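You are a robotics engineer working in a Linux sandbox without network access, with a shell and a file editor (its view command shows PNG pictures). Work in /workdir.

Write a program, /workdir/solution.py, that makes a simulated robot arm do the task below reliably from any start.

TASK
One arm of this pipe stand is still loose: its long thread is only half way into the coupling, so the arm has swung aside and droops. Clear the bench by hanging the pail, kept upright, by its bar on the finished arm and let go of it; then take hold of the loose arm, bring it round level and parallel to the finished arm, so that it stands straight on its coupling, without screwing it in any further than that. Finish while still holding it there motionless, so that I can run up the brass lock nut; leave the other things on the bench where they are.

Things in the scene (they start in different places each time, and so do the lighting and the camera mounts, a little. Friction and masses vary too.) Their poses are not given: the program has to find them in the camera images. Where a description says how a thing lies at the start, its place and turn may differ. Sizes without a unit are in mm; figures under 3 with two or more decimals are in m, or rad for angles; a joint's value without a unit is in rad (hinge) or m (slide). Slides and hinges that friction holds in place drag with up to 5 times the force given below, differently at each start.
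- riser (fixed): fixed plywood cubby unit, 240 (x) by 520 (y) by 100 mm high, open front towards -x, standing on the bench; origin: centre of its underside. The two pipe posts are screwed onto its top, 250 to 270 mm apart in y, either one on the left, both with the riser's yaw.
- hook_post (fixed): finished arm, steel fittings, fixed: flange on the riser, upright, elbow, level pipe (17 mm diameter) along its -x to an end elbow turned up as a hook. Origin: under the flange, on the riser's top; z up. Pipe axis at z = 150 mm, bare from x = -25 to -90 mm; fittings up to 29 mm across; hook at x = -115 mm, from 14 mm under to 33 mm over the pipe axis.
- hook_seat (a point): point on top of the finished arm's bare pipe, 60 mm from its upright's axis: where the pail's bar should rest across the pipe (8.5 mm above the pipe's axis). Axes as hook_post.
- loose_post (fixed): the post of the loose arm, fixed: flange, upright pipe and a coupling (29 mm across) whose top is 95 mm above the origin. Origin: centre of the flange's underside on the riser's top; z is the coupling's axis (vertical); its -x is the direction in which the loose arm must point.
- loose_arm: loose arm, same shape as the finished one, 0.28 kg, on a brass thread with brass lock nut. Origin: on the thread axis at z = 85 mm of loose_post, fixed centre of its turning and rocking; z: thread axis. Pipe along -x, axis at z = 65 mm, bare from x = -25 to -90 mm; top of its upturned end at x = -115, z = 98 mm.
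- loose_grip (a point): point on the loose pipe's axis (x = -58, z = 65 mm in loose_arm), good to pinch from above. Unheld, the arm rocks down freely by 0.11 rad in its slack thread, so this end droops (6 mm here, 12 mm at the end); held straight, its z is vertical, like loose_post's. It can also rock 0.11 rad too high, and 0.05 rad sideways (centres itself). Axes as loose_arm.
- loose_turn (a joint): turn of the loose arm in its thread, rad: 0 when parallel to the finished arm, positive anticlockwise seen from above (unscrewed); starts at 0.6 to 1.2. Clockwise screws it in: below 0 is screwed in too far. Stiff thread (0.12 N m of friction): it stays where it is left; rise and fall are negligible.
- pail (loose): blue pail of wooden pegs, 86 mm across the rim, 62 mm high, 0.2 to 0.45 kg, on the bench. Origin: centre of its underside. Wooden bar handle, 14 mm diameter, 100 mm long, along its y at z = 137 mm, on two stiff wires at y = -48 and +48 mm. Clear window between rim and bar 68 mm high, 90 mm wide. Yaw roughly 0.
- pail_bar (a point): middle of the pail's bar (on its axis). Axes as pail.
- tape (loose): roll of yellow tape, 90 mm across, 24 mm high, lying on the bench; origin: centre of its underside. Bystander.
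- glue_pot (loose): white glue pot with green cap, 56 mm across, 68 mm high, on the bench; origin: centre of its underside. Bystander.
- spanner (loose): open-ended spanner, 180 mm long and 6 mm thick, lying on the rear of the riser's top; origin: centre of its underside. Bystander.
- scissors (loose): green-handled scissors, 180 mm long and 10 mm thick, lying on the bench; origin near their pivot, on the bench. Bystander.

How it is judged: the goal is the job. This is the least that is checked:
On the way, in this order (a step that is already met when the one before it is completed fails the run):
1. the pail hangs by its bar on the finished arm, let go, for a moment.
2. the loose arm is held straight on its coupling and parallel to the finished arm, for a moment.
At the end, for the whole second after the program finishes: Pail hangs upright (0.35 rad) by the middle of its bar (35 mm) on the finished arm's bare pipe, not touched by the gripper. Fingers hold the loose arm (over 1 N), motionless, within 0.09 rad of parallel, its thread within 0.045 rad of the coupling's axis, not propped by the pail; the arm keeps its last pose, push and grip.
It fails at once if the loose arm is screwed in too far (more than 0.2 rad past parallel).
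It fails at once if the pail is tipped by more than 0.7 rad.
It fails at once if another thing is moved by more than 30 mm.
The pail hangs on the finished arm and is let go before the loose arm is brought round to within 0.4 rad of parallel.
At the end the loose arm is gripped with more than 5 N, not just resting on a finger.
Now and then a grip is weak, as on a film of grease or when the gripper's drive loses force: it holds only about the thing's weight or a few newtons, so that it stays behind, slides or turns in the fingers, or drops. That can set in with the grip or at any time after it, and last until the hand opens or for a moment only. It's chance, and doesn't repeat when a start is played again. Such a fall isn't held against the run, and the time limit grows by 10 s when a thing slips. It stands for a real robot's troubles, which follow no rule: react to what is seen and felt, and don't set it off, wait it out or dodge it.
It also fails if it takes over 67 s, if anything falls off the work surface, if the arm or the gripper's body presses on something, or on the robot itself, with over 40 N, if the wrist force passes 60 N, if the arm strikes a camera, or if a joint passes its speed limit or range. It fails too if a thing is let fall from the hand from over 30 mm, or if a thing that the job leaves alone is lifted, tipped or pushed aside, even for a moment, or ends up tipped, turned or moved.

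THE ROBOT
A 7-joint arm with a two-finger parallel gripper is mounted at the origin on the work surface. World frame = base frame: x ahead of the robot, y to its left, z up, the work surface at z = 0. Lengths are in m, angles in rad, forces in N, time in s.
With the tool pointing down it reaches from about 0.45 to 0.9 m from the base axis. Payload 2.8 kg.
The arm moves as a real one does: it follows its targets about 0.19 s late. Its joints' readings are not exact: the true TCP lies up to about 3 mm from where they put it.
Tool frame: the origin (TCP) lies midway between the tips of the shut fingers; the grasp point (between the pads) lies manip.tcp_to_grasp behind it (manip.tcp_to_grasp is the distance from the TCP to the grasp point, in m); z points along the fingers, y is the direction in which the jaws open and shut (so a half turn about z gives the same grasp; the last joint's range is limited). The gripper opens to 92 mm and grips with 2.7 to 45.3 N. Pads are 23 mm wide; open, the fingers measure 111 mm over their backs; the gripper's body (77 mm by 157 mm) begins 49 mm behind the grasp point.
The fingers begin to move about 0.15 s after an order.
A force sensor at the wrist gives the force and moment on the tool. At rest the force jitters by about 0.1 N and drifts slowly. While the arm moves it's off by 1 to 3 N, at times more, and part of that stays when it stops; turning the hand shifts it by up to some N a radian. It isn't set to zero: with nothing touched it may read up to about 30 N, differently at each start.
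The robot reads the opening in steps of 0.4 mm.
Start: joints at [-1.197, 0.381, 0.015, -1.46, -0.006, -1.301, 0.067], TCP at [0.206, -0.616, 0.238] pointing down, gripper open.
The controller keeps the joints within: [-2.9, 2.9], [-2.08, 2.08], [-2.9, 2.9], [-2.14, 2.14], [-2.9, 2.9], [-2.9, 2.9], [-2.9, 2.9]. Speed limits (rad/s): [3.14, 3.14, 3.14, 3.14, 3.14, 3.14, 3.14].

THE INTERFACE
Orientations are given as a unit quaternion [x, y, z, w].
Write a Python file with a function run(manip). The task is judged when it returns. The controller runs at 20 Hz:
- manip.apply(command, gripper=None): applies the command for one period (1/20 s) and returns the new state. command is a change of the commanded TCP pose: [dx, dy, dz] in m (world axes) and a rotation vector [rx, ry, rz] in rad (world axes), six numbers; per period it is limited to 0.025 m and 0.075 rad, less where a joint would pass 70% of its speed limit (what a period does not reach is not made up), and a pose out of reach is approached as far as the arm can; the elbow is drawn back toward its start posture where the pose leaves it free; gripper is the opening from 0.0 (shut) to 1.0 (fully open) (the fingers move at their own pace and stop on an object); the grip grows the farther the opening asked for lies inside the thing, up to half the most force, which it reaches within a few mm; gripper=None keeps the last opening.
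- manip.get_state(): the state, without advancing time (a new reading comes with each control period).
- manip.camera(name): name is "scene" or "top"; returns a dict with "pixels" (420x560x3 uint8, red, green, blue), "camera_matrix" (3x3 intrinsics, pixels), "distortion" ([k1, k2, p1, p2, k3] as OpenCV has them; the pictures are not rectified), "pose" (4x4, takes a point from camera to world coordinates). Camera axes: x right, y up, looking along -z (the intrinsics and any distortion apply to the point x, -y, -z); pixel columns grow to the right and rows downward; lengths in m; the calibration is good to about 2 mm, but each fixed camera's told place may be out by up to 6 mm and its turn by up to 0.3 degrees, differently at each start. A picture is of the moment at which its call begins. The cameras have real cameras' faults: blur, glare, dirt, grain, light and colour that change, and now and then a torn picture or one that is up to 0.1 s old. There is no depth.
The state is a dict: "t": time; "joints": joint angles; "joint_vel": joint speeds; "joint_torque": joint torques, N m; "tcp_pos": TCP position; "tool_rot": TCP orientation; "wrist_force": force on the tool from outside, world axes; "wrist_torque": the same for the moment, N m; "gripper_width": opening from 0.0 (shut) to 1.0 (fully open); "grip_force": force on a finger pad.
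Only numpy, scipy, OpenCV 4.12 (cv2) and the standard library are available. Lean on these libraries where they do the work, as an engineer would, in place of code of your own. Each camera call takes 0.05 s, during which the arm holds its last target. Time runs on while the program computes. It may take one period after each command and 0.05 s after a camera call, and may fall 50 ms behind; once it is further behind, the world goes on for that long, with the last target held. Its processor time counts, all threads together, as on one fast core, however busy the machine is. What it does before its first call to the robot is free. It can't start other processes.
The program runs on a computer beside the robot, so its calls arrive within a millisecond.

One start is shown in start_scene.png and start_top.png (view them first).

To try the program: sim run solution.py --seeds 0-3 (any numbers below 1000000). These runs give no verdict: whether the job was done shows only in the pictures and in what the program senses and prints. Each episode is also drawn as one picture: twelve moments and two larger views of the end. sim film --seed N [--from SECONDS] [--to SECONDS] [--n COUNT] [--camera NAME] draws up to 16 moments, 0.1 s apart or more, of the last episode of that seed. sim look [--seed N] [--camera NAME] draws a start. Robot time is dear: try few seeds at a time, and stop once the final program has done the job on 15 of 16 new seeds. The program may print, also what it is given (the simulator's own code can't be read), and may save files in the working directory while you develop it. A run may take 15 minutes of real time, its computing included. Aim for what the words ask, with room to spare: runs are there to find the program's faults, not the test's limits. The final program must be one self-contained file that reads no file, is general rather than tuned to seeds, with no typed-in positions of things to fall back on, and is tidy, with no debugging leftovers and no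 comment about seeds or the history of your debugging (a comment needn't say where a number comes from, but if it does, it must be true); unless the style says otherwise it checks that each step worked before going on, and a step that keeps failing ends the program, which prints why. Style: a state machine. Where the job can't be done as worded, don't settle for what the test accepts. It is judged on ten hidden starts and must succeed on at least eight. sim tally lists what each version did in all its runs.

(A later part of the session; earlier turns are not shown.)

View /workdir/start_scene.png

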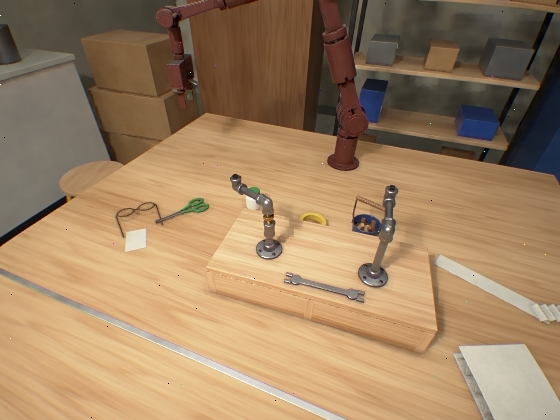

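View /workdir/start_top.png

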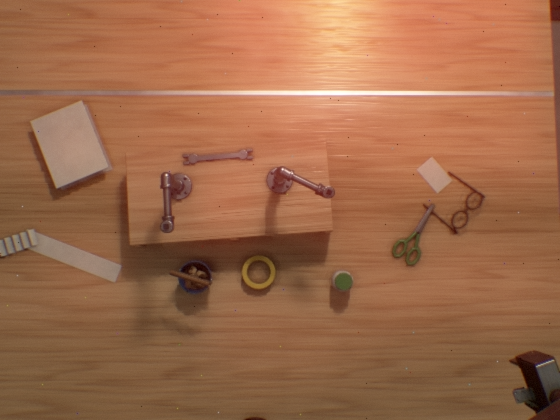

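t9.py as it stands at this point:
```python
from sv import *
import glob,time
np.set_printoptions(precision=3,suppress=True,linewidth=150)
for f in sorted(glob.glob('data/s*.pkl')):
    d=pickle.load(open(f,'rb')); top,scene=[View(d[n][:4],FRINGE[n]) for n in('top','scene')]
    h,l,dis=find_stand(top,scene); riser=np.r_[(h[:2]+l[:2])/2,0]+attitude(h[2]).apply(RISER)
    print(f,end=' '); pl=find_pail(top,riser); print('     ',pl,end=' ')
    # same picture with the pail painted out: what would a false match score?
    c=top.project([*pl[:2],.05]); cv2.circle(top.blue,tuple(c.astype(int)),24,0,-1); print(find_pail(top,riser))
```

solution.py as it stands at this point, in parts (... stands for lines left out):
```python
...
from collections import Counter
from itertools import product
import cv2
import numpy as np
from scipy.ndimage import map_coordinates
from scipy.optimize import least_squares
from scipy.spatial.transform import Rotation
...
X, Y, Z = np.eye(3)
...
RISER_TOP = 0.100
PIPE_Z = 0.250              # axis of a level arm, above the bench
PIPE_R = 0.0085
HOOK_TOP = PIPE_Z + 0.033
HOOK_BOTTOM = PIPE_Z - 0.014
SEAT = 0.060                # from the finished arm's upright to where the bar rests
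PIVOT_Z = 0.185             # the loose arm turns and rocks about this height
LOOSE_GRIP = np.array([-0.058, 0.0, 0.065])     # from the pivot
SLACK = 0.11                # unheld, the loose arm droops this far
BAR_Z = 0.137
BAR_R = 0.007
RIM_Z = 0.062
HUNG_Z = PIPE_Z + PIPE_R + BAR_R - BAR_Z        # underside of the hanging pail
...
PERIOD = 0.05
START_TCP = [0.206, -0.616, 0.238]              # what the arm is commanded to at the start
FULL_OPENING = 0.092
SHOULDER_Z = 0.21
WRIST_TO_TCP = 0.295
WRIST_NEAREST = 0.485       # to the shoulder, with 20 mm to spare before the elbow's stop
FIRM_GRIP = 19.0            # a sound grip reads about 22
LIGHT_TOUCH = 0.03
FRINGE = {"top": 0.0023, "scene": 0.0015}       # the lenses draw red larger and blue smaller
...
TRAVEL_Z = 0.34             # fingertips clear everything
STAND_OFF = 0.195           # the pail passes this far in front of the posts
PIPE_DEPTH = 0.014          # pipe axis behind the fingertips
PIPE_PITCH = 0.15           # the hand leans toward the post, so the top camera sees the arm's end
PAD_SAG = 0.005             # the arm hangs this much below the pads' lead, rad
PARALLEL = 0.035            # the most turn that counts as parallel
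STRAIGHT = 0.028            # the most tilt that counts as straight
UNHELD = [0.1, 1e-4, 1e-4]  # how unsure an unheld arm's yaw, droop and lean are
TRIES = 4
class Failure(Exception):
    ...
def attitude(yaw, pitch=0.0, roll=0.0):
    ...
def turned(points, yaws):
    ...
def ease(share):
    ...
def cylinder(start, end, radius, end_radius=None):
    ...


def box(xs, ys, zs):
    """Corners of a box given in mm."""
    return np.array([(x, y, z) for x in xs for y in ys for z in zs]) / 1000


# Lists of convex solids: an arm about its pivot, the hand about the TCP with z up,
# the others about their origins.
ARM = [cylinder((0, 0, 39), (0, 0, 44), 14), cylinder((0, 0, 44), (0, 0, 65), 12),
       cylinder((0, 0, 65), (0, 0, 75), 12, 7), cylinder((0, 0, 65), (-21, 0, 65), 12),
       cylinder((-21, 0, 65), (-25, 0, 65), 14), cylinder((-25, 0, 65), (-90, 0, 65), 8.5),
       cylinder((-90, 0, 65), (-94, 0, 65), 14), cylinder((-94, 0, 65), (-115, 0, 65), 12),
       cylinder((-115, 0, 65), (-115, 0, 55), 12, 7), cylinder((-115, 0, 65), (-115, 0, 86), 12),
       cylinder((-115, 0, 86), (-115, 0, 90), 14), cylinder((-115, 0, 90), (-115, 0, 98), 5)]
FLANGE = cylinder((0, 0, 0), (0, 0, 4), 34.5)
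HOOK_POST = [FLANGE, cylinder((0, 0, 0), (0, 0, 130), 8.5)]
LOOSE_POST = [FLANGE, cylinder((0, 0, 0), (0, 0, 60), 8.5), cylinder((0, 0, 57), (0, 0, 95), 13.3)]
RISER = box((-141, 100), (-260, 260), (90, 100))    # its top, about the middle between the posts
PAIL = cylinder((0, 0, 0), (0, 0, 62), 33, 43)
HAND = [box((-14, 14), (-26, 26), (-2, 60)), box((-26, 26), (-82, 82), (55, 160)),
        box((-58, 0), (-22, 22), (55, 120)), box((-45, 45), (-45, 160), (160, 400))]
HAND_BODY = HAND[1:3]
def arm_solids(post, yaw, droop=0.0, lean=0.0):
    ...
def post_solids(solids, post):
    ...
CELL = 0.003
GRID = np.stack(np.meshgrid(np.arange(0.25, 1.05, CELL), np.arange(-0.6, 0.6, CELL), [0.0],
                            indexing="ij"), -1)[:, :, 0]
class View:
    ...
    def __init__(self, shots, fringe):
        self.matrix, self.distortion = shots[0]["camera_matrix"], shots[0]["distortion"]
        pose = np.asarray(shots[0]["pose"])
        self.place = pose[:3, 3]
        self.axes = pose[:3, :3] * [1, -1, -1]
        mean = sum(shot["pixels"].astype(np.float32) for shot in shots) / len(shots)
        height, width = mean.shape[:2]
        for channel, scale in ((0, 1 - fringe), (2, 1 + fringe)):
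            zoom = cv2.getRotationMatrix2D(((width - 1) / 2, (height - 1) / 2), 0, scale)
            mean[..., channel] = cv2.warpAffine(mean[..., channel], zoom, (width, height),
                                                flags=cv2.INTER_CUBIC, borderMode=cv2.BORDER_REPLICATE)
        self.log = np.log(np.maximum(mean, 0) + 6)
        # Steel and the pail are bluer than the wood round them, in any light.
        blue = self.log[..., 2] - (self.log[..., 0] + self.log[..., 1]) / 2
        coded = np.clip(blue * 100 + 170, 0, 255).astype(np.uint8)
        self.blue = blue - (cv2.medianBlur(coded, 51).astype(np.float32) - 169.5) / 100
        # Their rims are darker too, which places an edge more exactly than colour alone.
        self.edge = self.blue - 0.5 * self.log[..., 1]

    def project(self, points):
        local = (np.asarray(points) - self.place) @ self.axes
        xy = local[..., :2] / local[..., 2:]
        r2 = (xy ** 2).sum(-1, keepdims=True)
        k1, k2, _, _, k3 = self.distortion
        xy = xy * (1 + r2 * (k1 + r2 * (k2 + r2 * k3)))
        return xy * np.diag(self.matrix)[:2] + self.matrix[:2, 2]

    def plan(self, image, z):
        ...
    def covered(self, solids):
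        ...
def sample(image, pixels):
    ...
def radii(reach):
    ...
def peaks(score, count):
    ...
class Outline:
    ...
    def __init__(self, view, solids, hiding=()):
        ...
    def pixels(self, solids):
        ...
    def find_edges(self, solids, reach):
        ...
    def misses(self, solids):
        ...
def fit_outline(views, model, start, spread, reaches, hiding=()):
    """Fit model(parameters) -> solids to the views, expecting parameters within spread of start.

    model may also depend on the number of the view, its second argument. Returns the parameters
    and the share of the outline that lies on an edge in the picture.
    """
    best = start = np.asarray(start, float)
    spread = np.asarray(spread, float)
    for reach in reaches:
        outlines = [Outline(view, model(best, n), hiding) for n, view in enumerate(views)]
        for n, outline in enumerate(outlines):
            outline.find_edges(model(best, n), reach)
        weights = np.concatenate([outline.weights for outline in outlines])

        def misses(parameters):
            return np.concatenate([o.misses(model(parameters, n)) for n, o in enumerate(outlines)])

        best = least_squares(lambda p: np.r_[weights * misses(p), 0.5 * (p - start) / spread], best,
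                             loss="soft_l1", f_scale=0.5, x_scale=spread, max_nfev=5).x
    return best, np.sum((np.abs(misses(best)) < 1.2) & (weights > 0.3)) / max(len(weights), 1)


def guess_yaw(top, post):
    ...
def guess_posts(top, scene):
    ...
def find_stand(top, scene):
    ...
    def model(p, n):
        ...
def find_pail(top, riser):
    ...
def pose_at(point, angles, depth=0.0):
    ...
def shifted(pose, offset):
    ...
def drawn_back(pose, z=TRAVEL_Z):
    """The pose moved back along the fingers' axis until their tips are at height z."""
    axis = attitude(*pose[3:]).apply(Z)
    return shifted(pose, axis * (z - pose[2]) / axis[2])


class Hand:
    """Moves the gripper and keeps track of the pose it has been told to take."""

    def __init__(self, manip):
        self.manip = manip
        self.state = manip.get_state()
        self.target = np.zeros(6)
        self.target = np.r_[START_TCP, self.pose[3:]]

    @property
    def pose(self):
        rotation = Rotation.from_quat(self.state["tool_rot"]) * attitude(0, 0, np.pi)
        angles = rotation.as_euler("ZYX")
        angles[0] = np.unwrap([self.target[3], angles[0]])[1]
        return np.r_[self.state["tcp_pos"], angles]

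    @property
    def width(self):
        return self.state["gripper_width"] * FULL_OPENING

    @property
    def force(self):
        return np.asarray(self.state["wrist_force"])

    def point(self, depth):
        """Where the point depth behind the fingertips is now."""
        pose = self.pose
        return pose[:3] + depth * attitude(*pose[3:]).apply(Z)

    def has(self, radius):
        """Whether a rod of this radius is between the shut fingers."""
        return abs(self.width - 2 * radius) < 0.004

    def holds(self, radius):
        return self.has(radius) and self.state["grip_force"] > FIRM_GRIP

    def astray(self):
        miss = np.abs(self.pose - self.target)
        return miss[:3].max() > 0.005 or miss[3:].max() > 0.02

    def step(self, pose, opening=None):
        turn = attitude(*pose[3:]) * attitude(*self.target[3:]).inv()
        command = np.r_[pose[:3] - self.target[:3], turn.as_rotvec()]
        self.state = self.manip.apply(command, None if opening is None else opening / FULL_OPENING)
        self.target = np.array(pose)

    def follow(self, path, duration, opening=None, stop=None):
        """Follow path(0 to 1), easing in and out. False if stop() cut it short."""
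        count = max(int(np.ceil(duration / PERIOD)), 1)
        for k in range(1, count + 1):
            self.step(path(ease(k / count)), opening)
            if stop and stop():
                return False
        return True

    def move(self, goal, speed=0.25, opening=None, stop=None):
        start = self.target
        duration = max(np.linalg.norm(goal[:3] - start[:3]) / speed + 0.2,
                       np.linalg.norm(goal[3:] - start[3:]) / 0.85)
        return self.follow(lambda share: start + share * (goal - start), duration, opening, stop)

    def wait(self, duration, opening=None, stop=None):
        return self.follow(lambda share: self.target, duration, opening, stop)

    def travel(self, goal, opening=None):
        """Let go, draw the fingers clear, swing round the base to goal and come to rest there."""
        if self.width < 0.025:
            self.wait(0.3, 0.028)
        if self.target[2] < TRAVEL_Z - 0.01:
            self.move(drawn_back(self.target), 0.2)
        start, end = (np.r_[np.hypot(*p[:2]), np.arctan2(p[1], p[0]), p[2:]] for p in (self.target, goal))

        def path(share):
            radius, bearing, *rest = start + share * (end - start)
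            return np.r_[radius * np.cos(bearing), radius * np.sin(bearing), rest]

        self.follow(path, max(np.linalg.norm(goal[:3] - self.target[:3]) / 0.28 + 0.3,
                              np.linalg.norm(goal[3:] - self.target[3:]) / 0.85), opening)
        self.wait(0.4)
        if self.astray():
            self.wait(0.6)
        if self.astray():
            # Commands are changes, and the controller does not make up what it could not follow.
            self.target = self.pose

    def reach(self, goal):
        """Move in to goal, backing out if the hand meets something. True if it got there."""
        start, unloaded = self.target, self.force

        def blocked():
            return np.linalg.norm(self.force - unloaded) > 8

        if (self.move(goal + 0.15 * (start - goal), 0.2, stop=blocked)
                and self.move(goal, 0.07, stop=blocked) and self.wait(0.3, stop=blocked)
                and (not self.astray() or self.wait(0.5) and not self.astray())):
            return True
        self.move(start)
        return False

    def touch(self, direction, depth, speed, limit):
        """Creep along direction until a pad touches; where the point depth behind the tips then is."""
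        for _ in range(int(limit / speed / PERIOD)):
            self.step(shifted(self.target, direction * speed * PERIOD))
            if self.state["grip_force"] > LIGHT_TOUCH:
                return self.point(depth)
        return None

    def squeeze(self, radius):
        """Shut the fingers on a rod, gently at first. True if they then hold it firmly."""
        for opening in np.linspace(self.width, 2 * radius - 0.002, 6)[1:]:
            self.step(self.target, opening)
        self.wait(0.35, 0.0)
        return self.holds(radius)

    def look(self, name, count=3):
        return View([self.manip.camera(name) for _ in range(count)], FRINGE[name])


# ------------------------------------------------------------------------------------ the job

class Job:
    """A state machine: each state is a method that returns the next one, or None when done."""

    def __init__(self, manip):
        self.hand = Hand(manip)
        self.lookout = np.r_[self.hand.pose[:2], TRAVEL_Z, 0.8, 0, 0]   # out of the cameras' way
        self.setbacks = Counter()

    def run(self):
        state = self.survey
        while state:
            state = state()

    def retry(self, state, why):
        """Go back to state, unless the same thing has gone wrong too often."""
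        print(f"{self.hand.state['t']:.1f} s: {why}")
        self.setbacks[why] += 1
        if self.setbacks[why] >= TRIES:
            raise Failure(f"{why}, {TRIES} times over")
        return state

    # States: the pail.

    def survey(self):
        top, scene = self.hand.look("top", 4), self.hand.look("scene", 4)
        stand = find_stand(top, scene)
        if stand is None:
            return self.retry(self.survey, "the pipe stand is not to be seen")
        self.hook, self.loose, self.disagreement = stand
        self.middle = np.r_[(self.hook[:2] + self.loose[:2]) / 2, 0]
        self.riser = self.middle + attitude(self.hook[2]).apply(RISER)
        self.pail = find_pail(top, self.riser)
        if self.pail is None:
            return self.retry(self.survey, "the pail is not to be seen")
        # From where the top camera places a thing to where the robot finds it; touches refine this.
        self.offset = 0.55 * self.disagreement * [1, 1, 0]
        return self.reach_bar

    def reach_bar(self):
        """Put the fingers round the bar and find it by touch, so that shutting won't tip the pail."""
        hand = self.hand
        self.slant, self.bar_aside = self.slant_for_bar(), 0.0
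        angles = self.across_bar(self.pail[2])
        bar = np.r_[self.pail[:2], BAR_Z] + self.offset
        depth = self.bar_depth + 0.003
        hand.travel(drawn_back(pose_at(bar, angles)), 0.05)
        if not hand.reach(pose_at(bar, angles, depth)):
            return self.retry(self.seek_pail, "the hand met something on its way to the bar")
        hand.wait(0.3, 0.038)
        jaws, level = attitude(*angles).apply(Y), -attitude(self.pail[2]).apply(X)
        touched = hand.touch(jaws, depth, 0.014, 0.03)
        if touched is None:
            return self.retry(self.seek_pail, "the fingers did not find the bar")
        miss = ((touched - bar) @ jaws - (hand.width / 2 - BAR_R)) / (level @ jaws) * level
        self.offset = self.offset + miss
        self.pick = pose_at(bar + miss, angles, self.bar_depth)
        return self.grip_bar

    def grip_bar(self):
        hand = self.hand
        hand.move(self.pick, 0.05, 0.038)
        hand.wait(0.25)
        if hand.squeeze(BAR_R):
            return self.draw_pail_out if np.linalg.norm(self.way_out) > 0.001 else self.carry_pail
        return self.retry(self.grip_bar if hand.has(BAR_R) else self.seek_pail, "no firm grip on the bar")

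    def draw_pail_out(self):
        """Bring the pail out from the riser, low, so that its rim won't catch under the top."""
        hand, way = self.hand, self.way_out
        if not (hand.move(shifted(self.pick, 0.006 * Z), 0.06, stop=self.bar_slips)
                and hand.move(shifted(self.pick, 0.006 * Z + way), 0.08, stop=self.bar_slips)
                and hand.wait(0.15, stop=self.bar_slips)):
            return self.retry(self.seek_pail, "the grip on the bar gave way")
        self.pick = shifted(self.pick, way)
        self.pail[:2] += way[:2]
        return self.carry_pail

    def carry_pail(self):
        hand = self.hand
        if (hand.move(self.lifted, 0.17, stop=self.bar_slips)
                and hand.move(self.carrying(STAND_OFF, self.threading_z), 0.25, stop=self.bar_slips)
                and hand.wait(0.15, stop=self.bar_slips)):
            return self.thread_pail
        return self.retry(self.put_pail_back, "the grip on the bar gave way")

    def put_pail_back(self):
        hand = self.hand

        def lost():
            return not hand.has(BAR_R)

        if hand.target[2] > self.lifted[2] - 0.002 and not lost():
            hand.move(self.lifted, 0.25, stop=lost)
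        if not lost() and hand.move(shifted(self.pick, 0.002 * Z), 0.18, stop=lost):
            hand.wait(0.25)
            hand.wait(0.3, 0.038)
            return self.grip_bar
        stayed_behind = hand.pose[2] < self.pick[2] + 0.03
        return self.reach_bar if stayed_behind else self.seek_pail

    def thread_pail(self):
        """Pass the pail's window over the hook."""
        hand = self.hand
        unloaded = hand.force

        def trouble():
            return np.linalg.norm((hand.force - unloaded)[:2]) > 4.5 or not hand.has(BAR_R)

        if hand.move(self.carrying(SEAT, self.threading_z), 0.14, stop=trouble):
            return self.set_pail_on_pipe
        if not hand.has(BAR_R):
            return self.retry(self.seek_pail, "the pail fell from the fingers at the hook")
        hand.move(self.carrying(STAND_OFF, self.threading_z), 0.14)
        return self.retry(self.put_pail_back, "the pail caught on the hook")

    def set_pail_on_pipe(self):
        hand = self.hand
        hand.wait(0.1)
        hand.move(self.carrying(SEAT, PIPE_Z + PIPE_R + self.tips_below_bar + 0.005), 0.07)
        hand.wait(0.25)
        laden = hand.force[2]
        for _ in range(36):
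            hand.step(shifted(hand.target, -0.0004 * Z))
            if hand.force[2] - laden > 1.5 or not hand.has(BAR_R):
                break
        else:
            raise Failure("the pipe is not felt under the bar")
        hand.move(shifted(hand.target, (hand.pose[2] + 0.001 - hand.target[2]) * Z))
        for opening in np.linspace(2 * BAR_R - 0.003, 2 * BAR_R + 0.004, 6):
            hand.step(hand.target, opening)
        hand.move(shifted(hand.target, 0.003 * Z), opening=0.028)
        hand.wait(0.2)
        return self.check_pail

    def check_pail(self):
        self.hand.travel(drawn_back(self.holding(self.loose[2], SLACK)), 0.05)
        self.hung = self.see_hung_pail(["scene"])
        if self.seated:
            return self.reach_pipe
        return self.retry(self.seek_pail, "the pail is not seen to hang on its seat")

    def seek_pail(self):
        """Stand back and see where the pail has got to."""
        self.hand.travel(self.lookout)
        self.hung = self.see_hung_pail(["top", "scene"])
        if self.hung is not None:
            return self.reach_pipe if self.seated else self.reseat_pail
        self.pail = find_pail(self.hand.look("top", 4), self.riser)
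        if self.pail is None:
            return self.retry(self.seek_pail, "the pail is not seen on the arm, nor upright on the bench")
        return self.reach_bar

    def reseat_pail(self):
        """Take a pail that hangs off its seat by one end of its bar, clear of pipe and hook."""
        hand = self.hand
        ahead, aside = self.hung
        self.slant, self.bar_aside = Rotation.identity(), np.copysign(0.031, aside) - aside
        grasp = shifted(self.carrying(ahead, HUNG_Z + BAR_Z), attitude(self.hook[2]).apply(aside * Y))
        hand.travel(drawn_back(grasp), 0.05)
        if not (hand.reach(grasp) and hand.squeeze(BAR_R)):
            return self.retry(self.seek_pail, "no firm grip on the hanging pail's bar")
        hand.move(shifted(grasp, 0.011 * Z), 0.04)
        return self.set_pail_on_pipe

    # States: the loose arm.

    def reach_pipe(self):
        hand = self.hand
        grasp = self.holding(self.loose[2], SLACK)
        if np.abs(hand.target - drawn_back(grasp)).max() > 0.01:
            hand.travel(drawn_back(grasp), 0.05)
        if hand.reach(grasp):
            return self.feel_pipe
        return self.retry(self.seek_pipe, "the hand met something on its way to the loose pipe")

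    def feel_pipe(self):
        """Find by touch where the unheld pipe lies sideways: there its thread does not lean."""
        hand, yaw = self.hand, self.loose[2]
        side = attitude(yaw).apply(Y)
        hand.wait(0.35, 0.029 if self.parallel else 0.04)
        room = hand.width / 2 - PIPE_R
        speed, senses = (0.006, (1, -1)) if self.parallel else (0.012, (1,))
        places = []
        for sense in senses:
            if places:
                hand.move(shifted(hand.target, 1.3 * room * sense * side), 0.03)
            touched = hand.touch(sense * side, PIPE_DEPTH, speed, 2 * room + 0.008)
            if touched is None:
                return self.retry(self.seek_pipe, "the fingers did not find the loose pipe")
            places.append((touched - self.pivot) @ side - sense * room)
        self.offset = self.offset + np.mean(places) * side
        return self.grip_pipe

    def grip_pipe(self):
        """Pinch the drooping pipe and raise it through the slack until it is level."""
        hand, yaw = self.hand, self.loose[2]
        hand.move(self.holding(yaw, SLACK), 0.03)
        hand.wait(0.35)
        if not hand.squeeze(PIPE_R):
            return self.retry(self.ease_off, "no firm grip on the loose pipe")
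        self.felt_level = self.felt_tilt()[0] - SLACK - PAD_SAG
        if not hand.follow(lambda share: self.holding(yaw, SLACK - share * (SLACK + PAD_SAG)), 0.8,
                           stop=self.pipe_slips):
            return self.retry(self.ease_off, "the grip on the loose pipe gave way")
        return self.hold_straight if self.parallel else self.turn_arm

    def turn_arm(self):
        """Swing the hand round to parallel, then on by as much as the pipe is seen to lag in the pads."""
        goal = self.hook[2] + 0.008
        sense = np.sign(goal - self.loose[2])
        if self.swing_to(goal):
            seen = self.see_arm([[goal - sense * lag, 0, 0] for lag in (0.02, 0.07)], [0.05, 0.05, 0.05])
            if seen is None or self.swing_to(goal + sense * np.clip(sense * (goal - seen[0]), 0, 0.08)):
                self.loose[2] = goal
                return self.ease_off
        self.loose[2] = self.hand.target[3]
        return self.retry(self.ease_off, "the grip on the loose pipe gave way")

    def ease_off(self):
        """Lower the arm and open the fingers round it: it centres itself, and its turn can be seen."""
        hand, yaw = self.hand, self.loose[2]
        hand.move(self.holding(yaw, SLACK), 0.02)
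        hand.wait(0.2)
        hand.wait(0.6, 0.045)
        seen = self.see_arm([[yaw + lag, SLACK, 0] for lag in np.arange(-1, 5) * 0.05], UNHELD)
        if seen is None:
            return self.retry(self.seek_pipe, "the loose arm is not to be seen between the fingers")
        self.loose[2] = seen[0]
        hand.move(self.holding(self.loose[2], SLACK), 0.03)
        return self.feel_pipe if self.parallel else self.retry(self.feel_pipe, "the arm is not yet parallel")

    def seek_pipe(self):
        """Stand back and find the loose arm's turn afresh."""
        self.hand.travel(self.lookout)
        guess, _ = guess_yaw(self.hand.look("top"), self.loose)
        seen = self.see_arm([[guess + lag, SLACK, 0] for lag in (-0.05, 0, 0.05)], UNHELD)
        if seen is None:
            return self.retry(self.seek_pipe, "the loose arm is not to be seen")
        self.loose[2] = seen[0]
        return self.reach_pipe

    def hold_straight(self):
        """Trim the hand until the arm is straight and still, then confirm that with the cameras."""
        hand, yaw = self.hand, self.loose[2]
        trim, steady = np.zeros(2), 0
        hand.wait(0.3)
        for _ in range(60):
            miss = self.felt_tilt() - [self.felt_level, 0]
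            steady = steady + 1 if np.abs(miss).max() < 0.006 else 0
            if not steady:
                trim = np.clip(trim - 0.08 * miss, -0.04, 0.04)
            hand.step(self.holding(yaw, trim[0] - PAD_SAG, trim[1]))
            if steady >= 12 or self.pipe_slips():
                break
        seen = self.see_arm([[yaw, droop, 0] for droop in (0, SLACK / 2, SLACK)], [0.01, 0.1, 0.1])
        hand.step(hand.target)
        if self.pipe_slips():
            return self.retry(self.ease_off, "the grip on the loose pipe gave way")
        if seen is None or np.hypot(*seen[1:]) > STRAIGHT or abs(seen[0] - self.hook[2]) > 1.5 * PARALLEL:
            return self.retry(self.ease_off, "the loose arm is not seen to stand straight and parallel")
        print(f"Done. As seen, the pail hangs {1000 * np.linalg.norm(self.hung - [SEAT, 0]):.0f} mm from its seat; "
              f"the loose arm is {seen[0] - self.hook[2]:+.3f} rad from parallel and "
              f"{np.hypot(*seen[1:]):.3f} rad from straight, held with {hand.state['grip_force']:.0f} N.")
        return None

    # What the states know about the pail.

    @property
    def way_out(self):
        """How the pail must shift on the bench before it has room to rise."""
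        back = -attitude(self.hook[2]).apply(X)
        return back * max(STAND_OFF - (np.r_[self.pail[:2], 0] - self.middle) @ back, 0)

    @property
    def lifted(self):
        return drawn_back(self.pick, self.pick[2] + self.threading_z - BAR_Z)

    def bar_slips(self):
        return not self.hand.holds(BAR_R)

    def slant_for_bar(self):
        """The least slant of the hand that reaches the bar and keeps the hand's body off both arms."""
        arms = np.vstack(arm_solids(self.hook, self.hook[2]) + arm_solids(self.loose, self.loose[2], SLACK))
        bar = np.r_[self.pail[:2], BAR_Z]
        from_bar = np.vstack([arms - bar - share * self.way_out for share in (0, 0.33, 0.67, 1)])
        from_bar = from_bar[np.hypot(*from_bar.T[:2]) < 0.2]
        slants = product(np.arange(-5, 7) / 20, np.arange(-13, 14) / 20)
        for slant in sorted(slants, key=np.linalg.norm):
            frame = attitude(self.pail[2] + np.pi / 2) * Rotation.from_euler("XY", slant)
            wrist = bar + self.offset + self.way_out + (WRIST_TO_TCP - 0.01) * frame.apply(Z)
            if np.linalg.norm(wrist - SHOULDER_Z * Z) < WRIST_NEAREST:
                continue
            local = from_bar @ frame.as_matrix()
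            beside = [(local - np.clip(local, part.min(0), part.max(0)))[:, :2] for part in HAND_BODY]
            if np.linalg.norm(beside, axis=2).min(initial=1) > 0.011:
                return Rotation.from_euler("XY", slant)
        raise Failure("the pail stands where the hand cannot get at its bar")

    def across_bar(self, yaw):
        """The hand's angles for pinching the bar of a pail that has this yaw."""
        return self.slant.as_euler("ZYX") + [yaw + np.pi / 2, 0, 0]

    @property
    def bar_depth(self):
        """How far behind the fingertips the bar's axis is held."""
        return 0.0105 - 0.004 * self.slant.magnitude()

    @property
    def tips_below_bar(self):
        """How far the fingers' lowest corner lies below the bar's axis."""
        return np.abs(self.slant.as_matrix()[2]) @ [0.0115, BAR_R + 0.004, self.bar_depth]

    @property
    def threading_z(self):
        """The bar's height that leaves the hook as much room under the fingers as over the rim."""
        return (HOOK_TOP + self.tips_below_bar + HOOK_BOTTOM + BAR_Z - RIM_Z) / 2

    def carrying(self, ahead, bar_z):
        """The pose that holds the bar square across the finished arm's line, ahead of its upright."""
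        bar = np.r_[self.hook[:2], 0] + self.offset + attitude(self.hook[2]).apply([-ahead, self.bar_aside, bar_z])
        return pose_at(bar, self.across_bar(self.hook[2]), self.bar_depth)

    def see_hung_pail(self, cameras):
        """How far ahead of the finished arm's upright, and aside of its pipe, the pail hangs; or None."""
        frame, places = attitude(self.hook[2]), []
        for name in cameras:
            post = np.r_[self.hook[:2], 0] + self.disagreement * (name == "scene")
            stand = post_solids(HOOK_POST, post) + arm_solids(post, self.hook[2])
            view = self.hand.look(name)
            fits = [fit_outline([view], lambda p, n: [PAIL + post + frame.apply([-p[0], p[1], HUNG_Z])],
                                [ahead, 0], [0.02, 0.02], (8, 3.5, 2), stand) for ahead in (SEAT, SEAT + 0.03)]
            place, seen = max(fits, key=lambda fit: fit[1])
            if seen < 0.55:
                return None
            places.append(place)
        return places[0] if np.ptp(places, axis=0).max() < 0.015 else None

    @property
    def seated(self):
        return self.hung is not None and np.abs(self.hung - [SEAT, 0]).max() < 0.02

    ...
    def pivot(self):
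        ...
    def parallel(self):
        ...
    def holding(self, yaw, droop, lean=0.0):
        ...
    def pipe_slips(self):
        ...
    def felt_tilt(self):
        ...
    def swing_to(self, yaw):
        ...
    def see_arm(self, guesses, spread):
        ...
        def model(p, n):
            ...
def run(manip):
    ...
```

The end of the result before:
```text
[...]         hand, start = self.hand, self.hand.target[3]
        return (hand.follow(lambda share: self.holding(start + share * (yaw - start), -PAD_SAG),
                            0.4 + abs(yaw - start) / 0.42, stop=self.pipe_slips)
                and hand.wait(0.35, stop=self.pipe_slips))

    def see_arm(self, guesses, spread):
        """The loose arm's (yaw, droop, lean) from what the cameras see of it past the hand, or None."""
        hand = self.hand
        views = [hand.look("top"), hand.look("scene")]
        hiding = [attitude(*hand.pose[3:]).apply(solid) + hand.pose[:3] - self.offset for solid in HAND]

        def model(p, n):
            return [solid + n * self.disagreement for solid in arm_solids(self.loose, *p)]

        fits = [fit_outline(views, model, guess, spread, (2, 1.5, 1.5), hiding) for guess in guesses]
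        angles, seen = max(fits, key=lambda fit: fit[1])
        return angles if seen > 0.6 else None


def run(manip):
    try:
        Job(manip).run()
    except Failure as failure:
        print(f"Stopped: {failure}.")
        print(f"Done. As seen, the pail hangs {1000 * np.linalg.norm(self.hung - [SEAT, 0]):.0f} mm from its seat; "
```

```bash
cd /workdir; python3 - <<'E'
s=open('solution.py').read()
def rep(a,b):
    global s
    assert s.count(a)==1,a
    s=s.replace(a,b)
a=s.index("        xy = local[..., :2]"); b=s.index("    def plan(")
s=s[:a]+'''        pixels, _ = cv2.projectPoints(local.reshape(-1, 3), np.zeros(3), np.zeros(3),
                                      self.matrix, self.distortion)
        return pixels.reshape(*local.shape[:-1], 2)

'''+s[b:]
rep('''        self.matrix, self.distortion = shots[0]["camera_matrix"], shots[0]["distortion"]
''','''        self.matrix = np.asarray(shots[0]["camera_matrix"], float)
        self.distortion = np.asarray(shots[0]["distortion"], float)
''')
a=s.index("    def see_hung_pail"); b=s.index("    @property\n    def seated")
s=s[:a]+'''    def see_hung_pail(self, camera):
        """How far ahead of the finished arm's upright, and aside of its pipe, the pail hangs; or None."""
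        view, frame = self.hand.look(camera), attitude(self.hook[2])
        post = np.r_[self.hook[:2], 0] + self.disagreement * (camera == "scene")
        stand = post_solids(HOOK_POST, post) + arm_solids(post, self.hook[2])
        fits = [fit_outline([view], lambda p, n: [PAIL + post + frame.apply([-p[0], p[1], HUNG_Z])],
                            [ahead, 0], [0.02, 0.02], (8, 3.5, 2), stand) for ahead in (SEAT, SEAT + 0.03)]
        place, seen = max(fits, key=lambda fit: fit[1])
        return place if seen > 0.6 and place[0] < 0.11 else None

'''+s[b:]
rep('see_hung_pail(["scene"])','see_hung_pail("scene")'); rep('see_hung_pail(["top", "scene"])','see_hung_pail("top")')
rep('''        for _ in range(60):
            miss''','''        for _ in range(80):
            miss''')
rep('''                break
        seen = self.see_arm([[yaw, droop''','''                break
        else:
            return self.retry(self.ease_off, "the hand does not come to rest with the arm straight")
        seen = self.see_arm([[yaw, droop''')
rep('''        print(f"Done. As seen, the pail hangs {1000 * np.linalg.norm(self.hung - [SEAT, 0]):.0f} mm from its seat; "
              f"the loose arm is {seen[0] - self.hook[2]:+.3f} rad from parallel and "
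              f"{np.hypot(*seen[1:]):.3f} rad from straight, held with {hand.state['grip_force']:.0f} N.")
''','''        print(f"Done. Pail seen {1000 * np.linalg.norm(self.hung - [SEAT, 0]):.0f} mm from its seat; "
              f"loose arm seen {seen[0] - self.hook[2]:+.3f} rad from parallel and "
              f"{np.hypot(*seen[1:]):.3f} rad from straight, held with {hand.state['grip_force']:.0f} N.")
''')
rep('''        self.setbacks = Counter()
''','''        self.setbacks = Counter()
        self.hook = self.loose = self.pail = None   # (x, y, yaw), as the top camera places them
        self.middle = self.riser = None             # between the posts; corners of the riser's top
        self.disagreement = None                    # from the top camera's places to the scene camera's
        self.offset = None                          # from the top camera's places to the robot's
        self.pick = self.slant = self.bar_aside = None      # how the bar is taken
        self.hung = None                            # where on the finished arm the pail was last seen
        self.felt_level = None                      # the felt droop at which the loose arm is level
''')
rep('''        # From where the top camera places a thing to where the robot finds it; touches refine this.
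''','''        # The truth is likely between the two cameras; touches refine this.
''')
rep('''# Lists of convex solids: an arm about its pivot, the hand about the TCP with z up,
# the others about their origins.''','''# Convex solids: an arm about its pivot, the posts and the pail about their origins, and the hand
# (fingers, body, camera mount, wrist) about the TCP with z up.''')
rep('''    """Fit model(parameters) -> solids to the views, expecting parameters within spread of start.

    model may also depend on the number of the view, its second argument. Returns the parameters
    and the share of the outline that lies on an edge in the picture.''','''    """Fit model(parameters, number of the view) -> solids to the views.

    The parameters are expected within about spread of start; there is one round of fitting for each
    of reaches. Returns the parameters and the share of the outline that lies on an edge.''')
open('solution.py','w').write(s)
E
OMP_NUM_THREADS=1 python3 t9.py | head -6; sim run solution.py --seeds 2000-2003; sim run solution.py --seeds 2004-2007
```

```text
data/s0.pkl       [ 0.447  0.18  -0.438] None
data/s1.pkl       [0.45  0.242 0.372] None
data/s10.pkl       [ 0.475 -0.04  -0.447] None
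data/s103.pkl       [ 0.44 -0.14 -0.29] None
data/s11.pkl       [ 0.376 -0.242  0.226] None
data/s12.pkl       [ 0.427 -0.05   0.163] None
seed 2000: ran (37.63 s, 0.62 s of it while the program computed)
  peaks (forces smoothed over 0.04 s; joint_speed as a share of its limit): {'wrist_N': 8.79, 'joint_speed': 0.51}
  printed:
    Done. Pail seen 2 mm from its seat; loose arm seen +0.013 rad from parallel and 0.016 rad from straight, held with 23 N.
seed 2001: ran (39.07 s, 0.72 s of it while the program computed)
  peaks (forces smoothed over 0.04 s; joint_speed as a share of its limit): {'wrist_N': 9.05, 'joint_speed': 0.29}
  printed:
    Done. Pail seen 1 mm from its seat; loose arm seen +0.001 rad from parallel and 0.001 rad from straight, held with 23 N.
seed 2002: ran (38.49 s, 0.64 s of it while the program computed)
  peaks (forces smoothed over 0.04 s; joint_speed as a share of its limit): {'wrist_N': 10.0, 'joint_speed': 0.24}
  printed:
    Done. Pail seen 2 mm from its seat; loose arm seen +0.013 rad from parallel and 0.002 rad from straight, held with 23 N.
seed 2003: ran (38.64 s, 0.74 s of it while the program computed)
  peaks (forces smoothed over 0.04 s; joint_speed as a share of its limit): {'wrist_N': 6.07, 'joint_speed': 0.37}
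  printed:
    Done. Pail seen 2 mm from its seat; loose arm seen -0.006 rad from parallel and 0.007 rad from straight, held with 23 N.
seed 2000 drawn, picture: /workdir/pics/film_92_2000.png
seed 2001 drawn, picture: /workdir/pics/film_92_2001.png
seed 2002 drawn, picture: /workdir/pics/film_92_2002.png
seed 2003 drawn, picture: /workdir/pics/film_92_2003.png
4 run
seed 2004: ran (39.89 s, 0.69 s of it while the program computed)
  peaks (forces smoothed over 0.04 s; joint_speed as a share of its limit): {'wrist_N': 7.86, 'joint_speed': 0.31}
  printed:
    Done. Pail seen 3 mm from its seat; loose arm seen +0.007 rad from parallel and 0.005 rad from straight, held with 23 N.
seed 2005: ran (38.9 s, 0.8 s of it while the program computed)
  peaks (forces smoothed over 0.04 s; joint_speed as a share of its limit): {'wrist_N': 6.7, 'joint_speed': 0.41}
  printed:
    Done. Pail seen 6 mm from its seat; loose arm seen +0.006 rad from parallel and 0.017 rad from straight, held with 23 N.
seed 2006: ran (40.45 s, 0.75 s of it while the program computed)
  peaks (forces smoothed over 0.04 s; joint_speed as a share of its limit): {'wrist_N': 14.42, 'joint_speed': 0.34}
  printed:
    Done. Pail seen 2 mm from its seat; loose arm seen +0.007 rad from parallel and 0.018 rad from straight, held with 23 N.
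seed 2007: ran (37.2 s, 0.75 s of it while the program computed)
  peaks (forces smoothed over 0.04 s; joint_speed as a share of its limit): {'wrist_N': 9.22, 'joint_speed': 0.51}
  printed:
    Done. Pail seen 2 mm from its seat; loose arm seen -0.002 rad from parallel and 0.011 rad from straight, held with 23 N.
seed 2004 drawn, picture: /workdir/pics/film_96_2004.png
seed 2005 drawn, picture: /workdir/pics/film_96_2005.png
seed 2006 drawn, picture: /workdir/pics/film_96_2006.png
seed 2007 drawn, picture: /workdir/pics/film_96_2007.png
4 run
```

```bash
cd /workdir; sim run solution.py --seeds 2008-2011 | grep -v drawn; sim run solution.py --seeds 2012-2015 | grep -v drawn; sim tally | tail -4
python3 - <<'E'
import cv2,glob,numpy as np
ims=[]
for s in range(2000,2016):
    im=cv2.imread(glob.glob(f'pics/film_*_{s}.png')[0])[675:]
    t=np.hstack([im[110:340,110:410],im[120:350,800:1100]]); cv2.putText(t,str(s),(5,18),0,.6,(255,255,255),2); ims.append(t)
ims+= [np.zeros_like(t)]*2
cv2.imwrite('pics/ends.png',np.vstack([np.hstack(ims[k:k+3]) for k in range(0,18,3)]))
E
```

View /workdir/pics/ends.png

```text
seed 2008: ran (39.18 s, 0.63 s of it while the program computed)
  peaks (forces smoothed over 0.04 s; joint_speed as a share of its limit): {'wrist_N': 6.61, 'joint_speed': 0.27}
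  printed:
    Done. Pail seen 1 mm from its seat; loose arm seen +0.015 rad from parallel and 0.008 rad from straight, held with 23 N.
seed 2009: ran (38.3 s, 0.75 s of it while the program computed)
  peaks (forces smoothed over 0.04 s; joint_speed as a share of its limit): {'wrist_N': 10.97, 'joint_speed': 0.24}
  printed:
    Done. Pail seen 3 mm from its seat; loose arm seen +0.006 rad from parallel and 0.009 rad from straight, held with 23 N.
seed 2010: ran (38.57 s, 0.72 s of it while the program computed)
  peaks (forces smoothed over 0.04 s; joint_speed as a share of its limit): {'wrist_N': 9.07, 'joint_speed': 0.43}
  printed:
    Done. Pail seen 2 mm from its seat; loose arm seen -0.002 rad from parallel and 0.009 rad from straight, held with 23 N.
seed 2011: ran (39.69 s, 0.74 s of it while the program computed)
  peaks (forces smoothed over 0.04 s; joint_speed as a share of its limit): {'wrist_N': 10.5, 'joint_speed': 0.44}
  printed:
    Done. Pail seen 7 mm from its seat; loose arm seen +0.007 rad from parallel and 0.007 rad from straight, held with 23 N.
4 run
seed 2012: ran (39.7 s, 0.7 s of it while the program computed)
  peaks (forces smoothed over 0.04 s; joint_speed as a share of its limit): {'wrist_N': 8.3, 'joint_speed': 0.29}
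  printed:
    Done. Pail seen 4 mm from its seat; loose arm seen +0.009 rad from parallel and 0.003 rad from straight, held with 23 N.
seed 2013: ran (38.93 s, 0.98 s of it while the program computed)
  peaks (forces smoothed over 0.04 s; joint_speed as a share of its limit): {'wrist_N': 7.09, 'joint_speed': 0.22}
  printed:
    Done. Pail seen 1 mm from its seat; loose arm seen +0.006 rad from parallel and 0.003 rad from straight, held with 23 N.
seed 2014: ran (39.98 s, 1.07 s of it while the program computed)
  peaks (forces smoothed over 0.04 s; joint_speed as a share of its limit): {'wrist_N': 12.14, 'joint_speed': 0.44}
  printed:
    Done. Pail seen 4 mm from its seat; loose arm seen +0.002 rad from parallel and 0.026 rad from straight, held with 23 N.
seed 2015: ran (39.69 s, 0.74 s of it while the program computed)
  peaks (forces smoothed over 0.04 s; joint_speed as a share of its limit): {'wrist_N': 11.73, 'joint_speed': 0.33}
  printed:
    Done. Pail seen 1 mm from its seat; loose arm seen +0.020 rad from parallel and 0.019 rad from straight, held with 23 N.
4 run
version 15, dev.py: 5 runs, on seeds 110-111,125,130,135; peak wrist force 12 N, highest fall 1 mm, largest shift of a thing to be left alone 0 mm
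version 16, dev.py: 1 runs, on seeds 7; peak wrist force 23 N, highest fall 0 mm, largest shift of a thing to be left alone 0 mm
version 17, dev.py: 2 runs, on seeds 6,9; peak wrist force 11 N, highest fall 127 mm, largest shift of a thing to be left alone 0 mm
version 18, solution.py as it stands: 16 runs, on seeds 2000-2015; peak wrist force 14 N, highest fall 1 mm, largest shift of a thing to be left alone 0 mm
```

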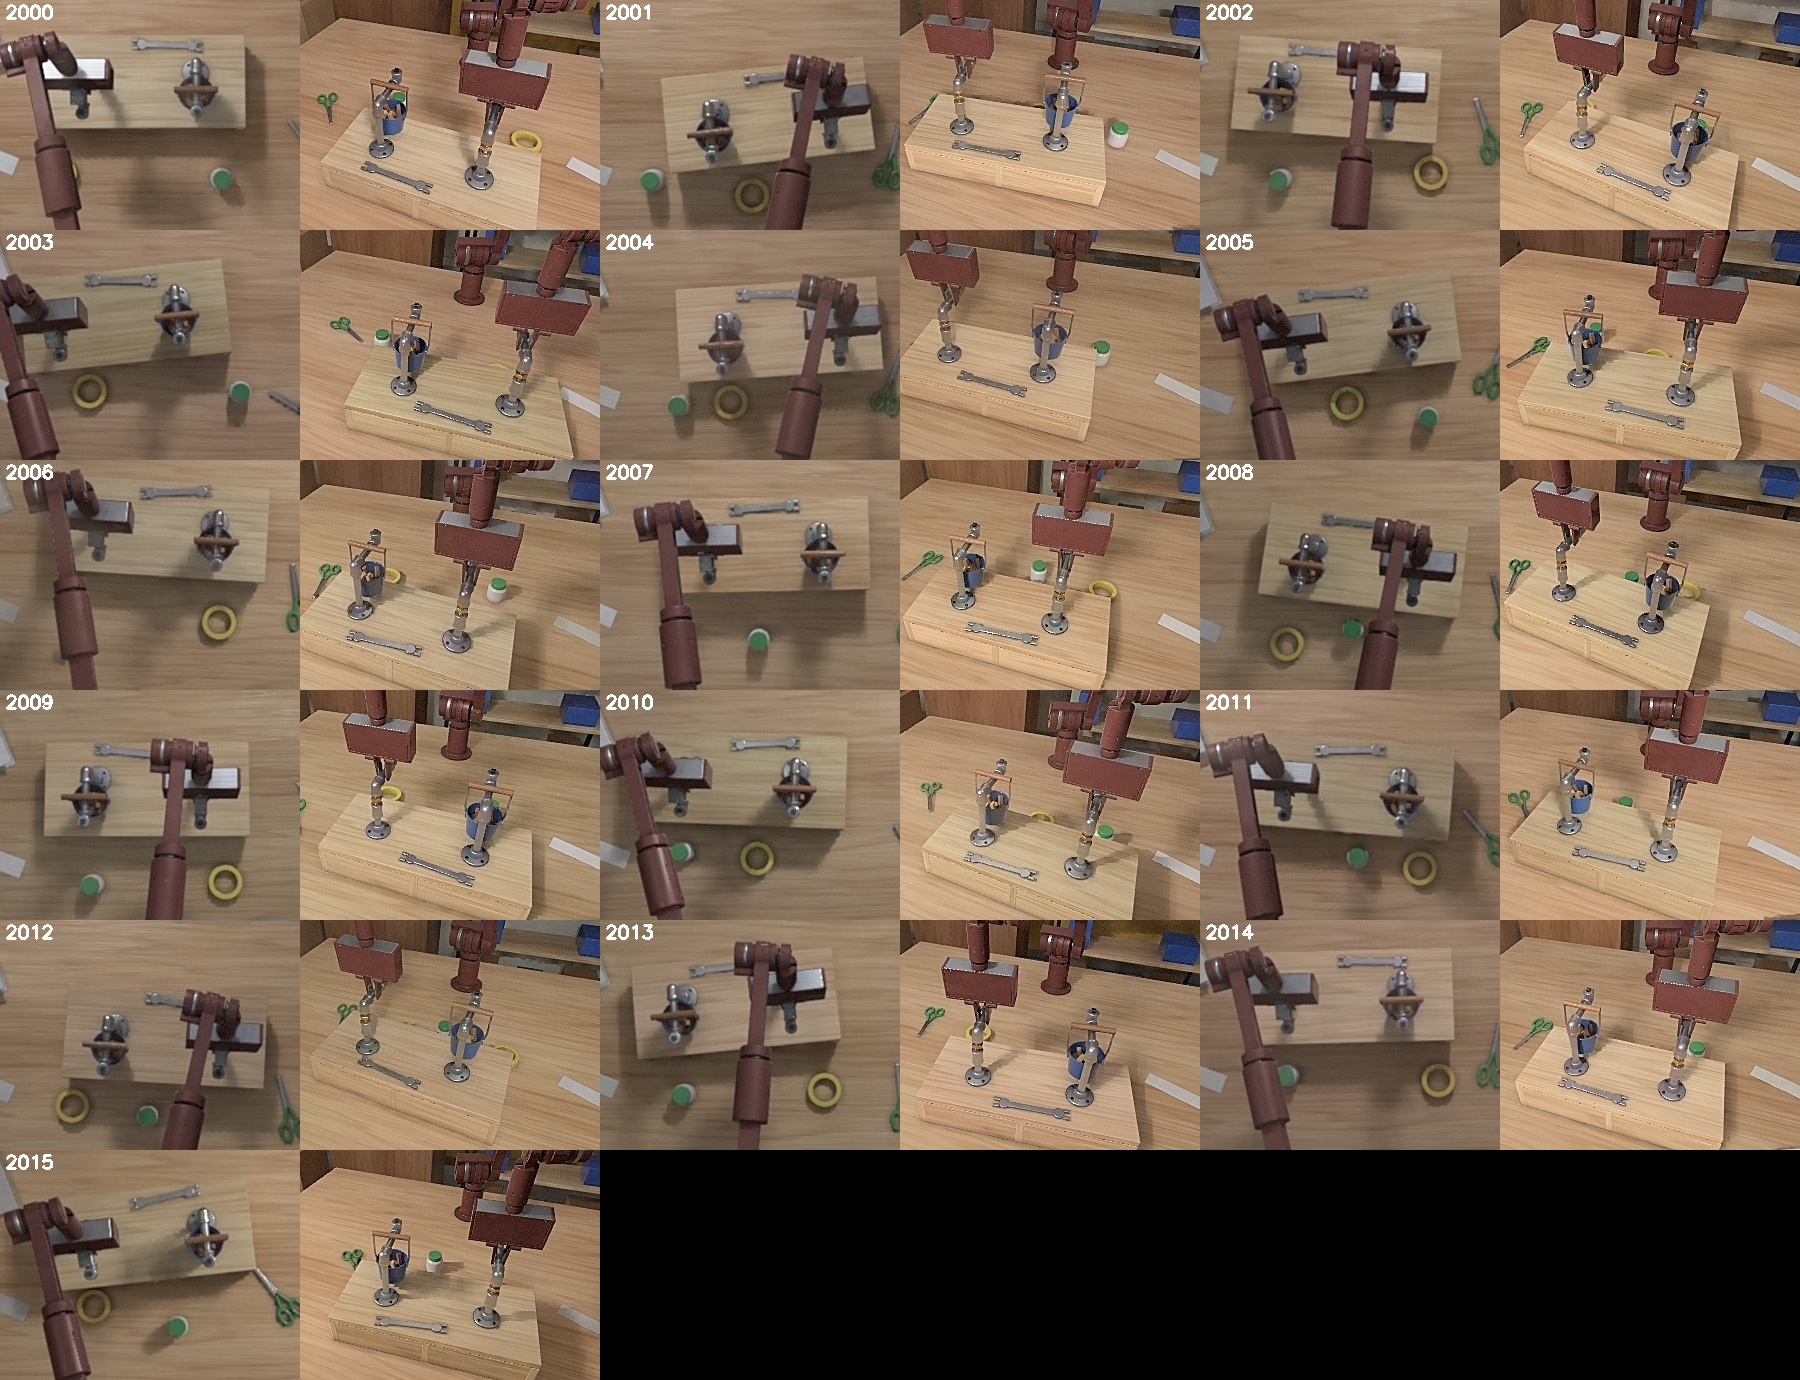

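```bash
cd /workdir; cat > t11.py <<'E'
import pickle
from solution import *
class Fake:
    def __init__(s,pics): s.pics=pics; s.p=np.array(START_TCP); s.r=attitude(-1.25,0,np.pi)
    def get_state(s): return dict(t=0,tcp_pos=s.p,tool_rot=s.r.as_quat(),gripper_width=1,grip_force=0,wrist_force=np.zeros(3))
    def apply(s,c,g=None): s.p=s.p+c[:3]; s.r=Rotation.from_rotvec(c[3:])*s.r; return s.get_state()
    def camera(s,n): return s.pics[n][0]
for i in (4,7,9):
    m=Fake(pickle.load(open(f'data/s{i}.pkl','rb'))); j=Job(m); j.survey(); y=j.loose[2]; j.loose[2]=0
    print(i,j.seek_pipe().__name__,round(j.loose[2]-y,4),j.seek_pail().__name__,end=' ')
    if i!=9:
        m.pics={'top':[[x[3] for x in pickle.load(open(f'data/r{i}.pkl','rb'))[1] if x[1]=='seek_pail' and x[2]=='top'][0]]}
        print(j.seek_pail().__name__,j.hung,end='')
    print()
E
python3 t11.py; grep -nE "DEV|seed|open\(|pickle" solution.py; sim tally | tail -1
```

```text
4 reach_pipe 0.0005 reach_bar reach_pipe [ 0.06718505 -0.00067672]
7 reach_pipe -0.0005 reach_bar reseat_pail [8.42858790e-02 1.49749681e-05]
9 reach_pipe -0.0002 reach_bar 
version 18, solution.py as it stands: 16 runs, on seeds 2000-2015; peak wrist force 14 N, highest fall 1 mm, largest shift of a thing to be left alone 0 mm
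```

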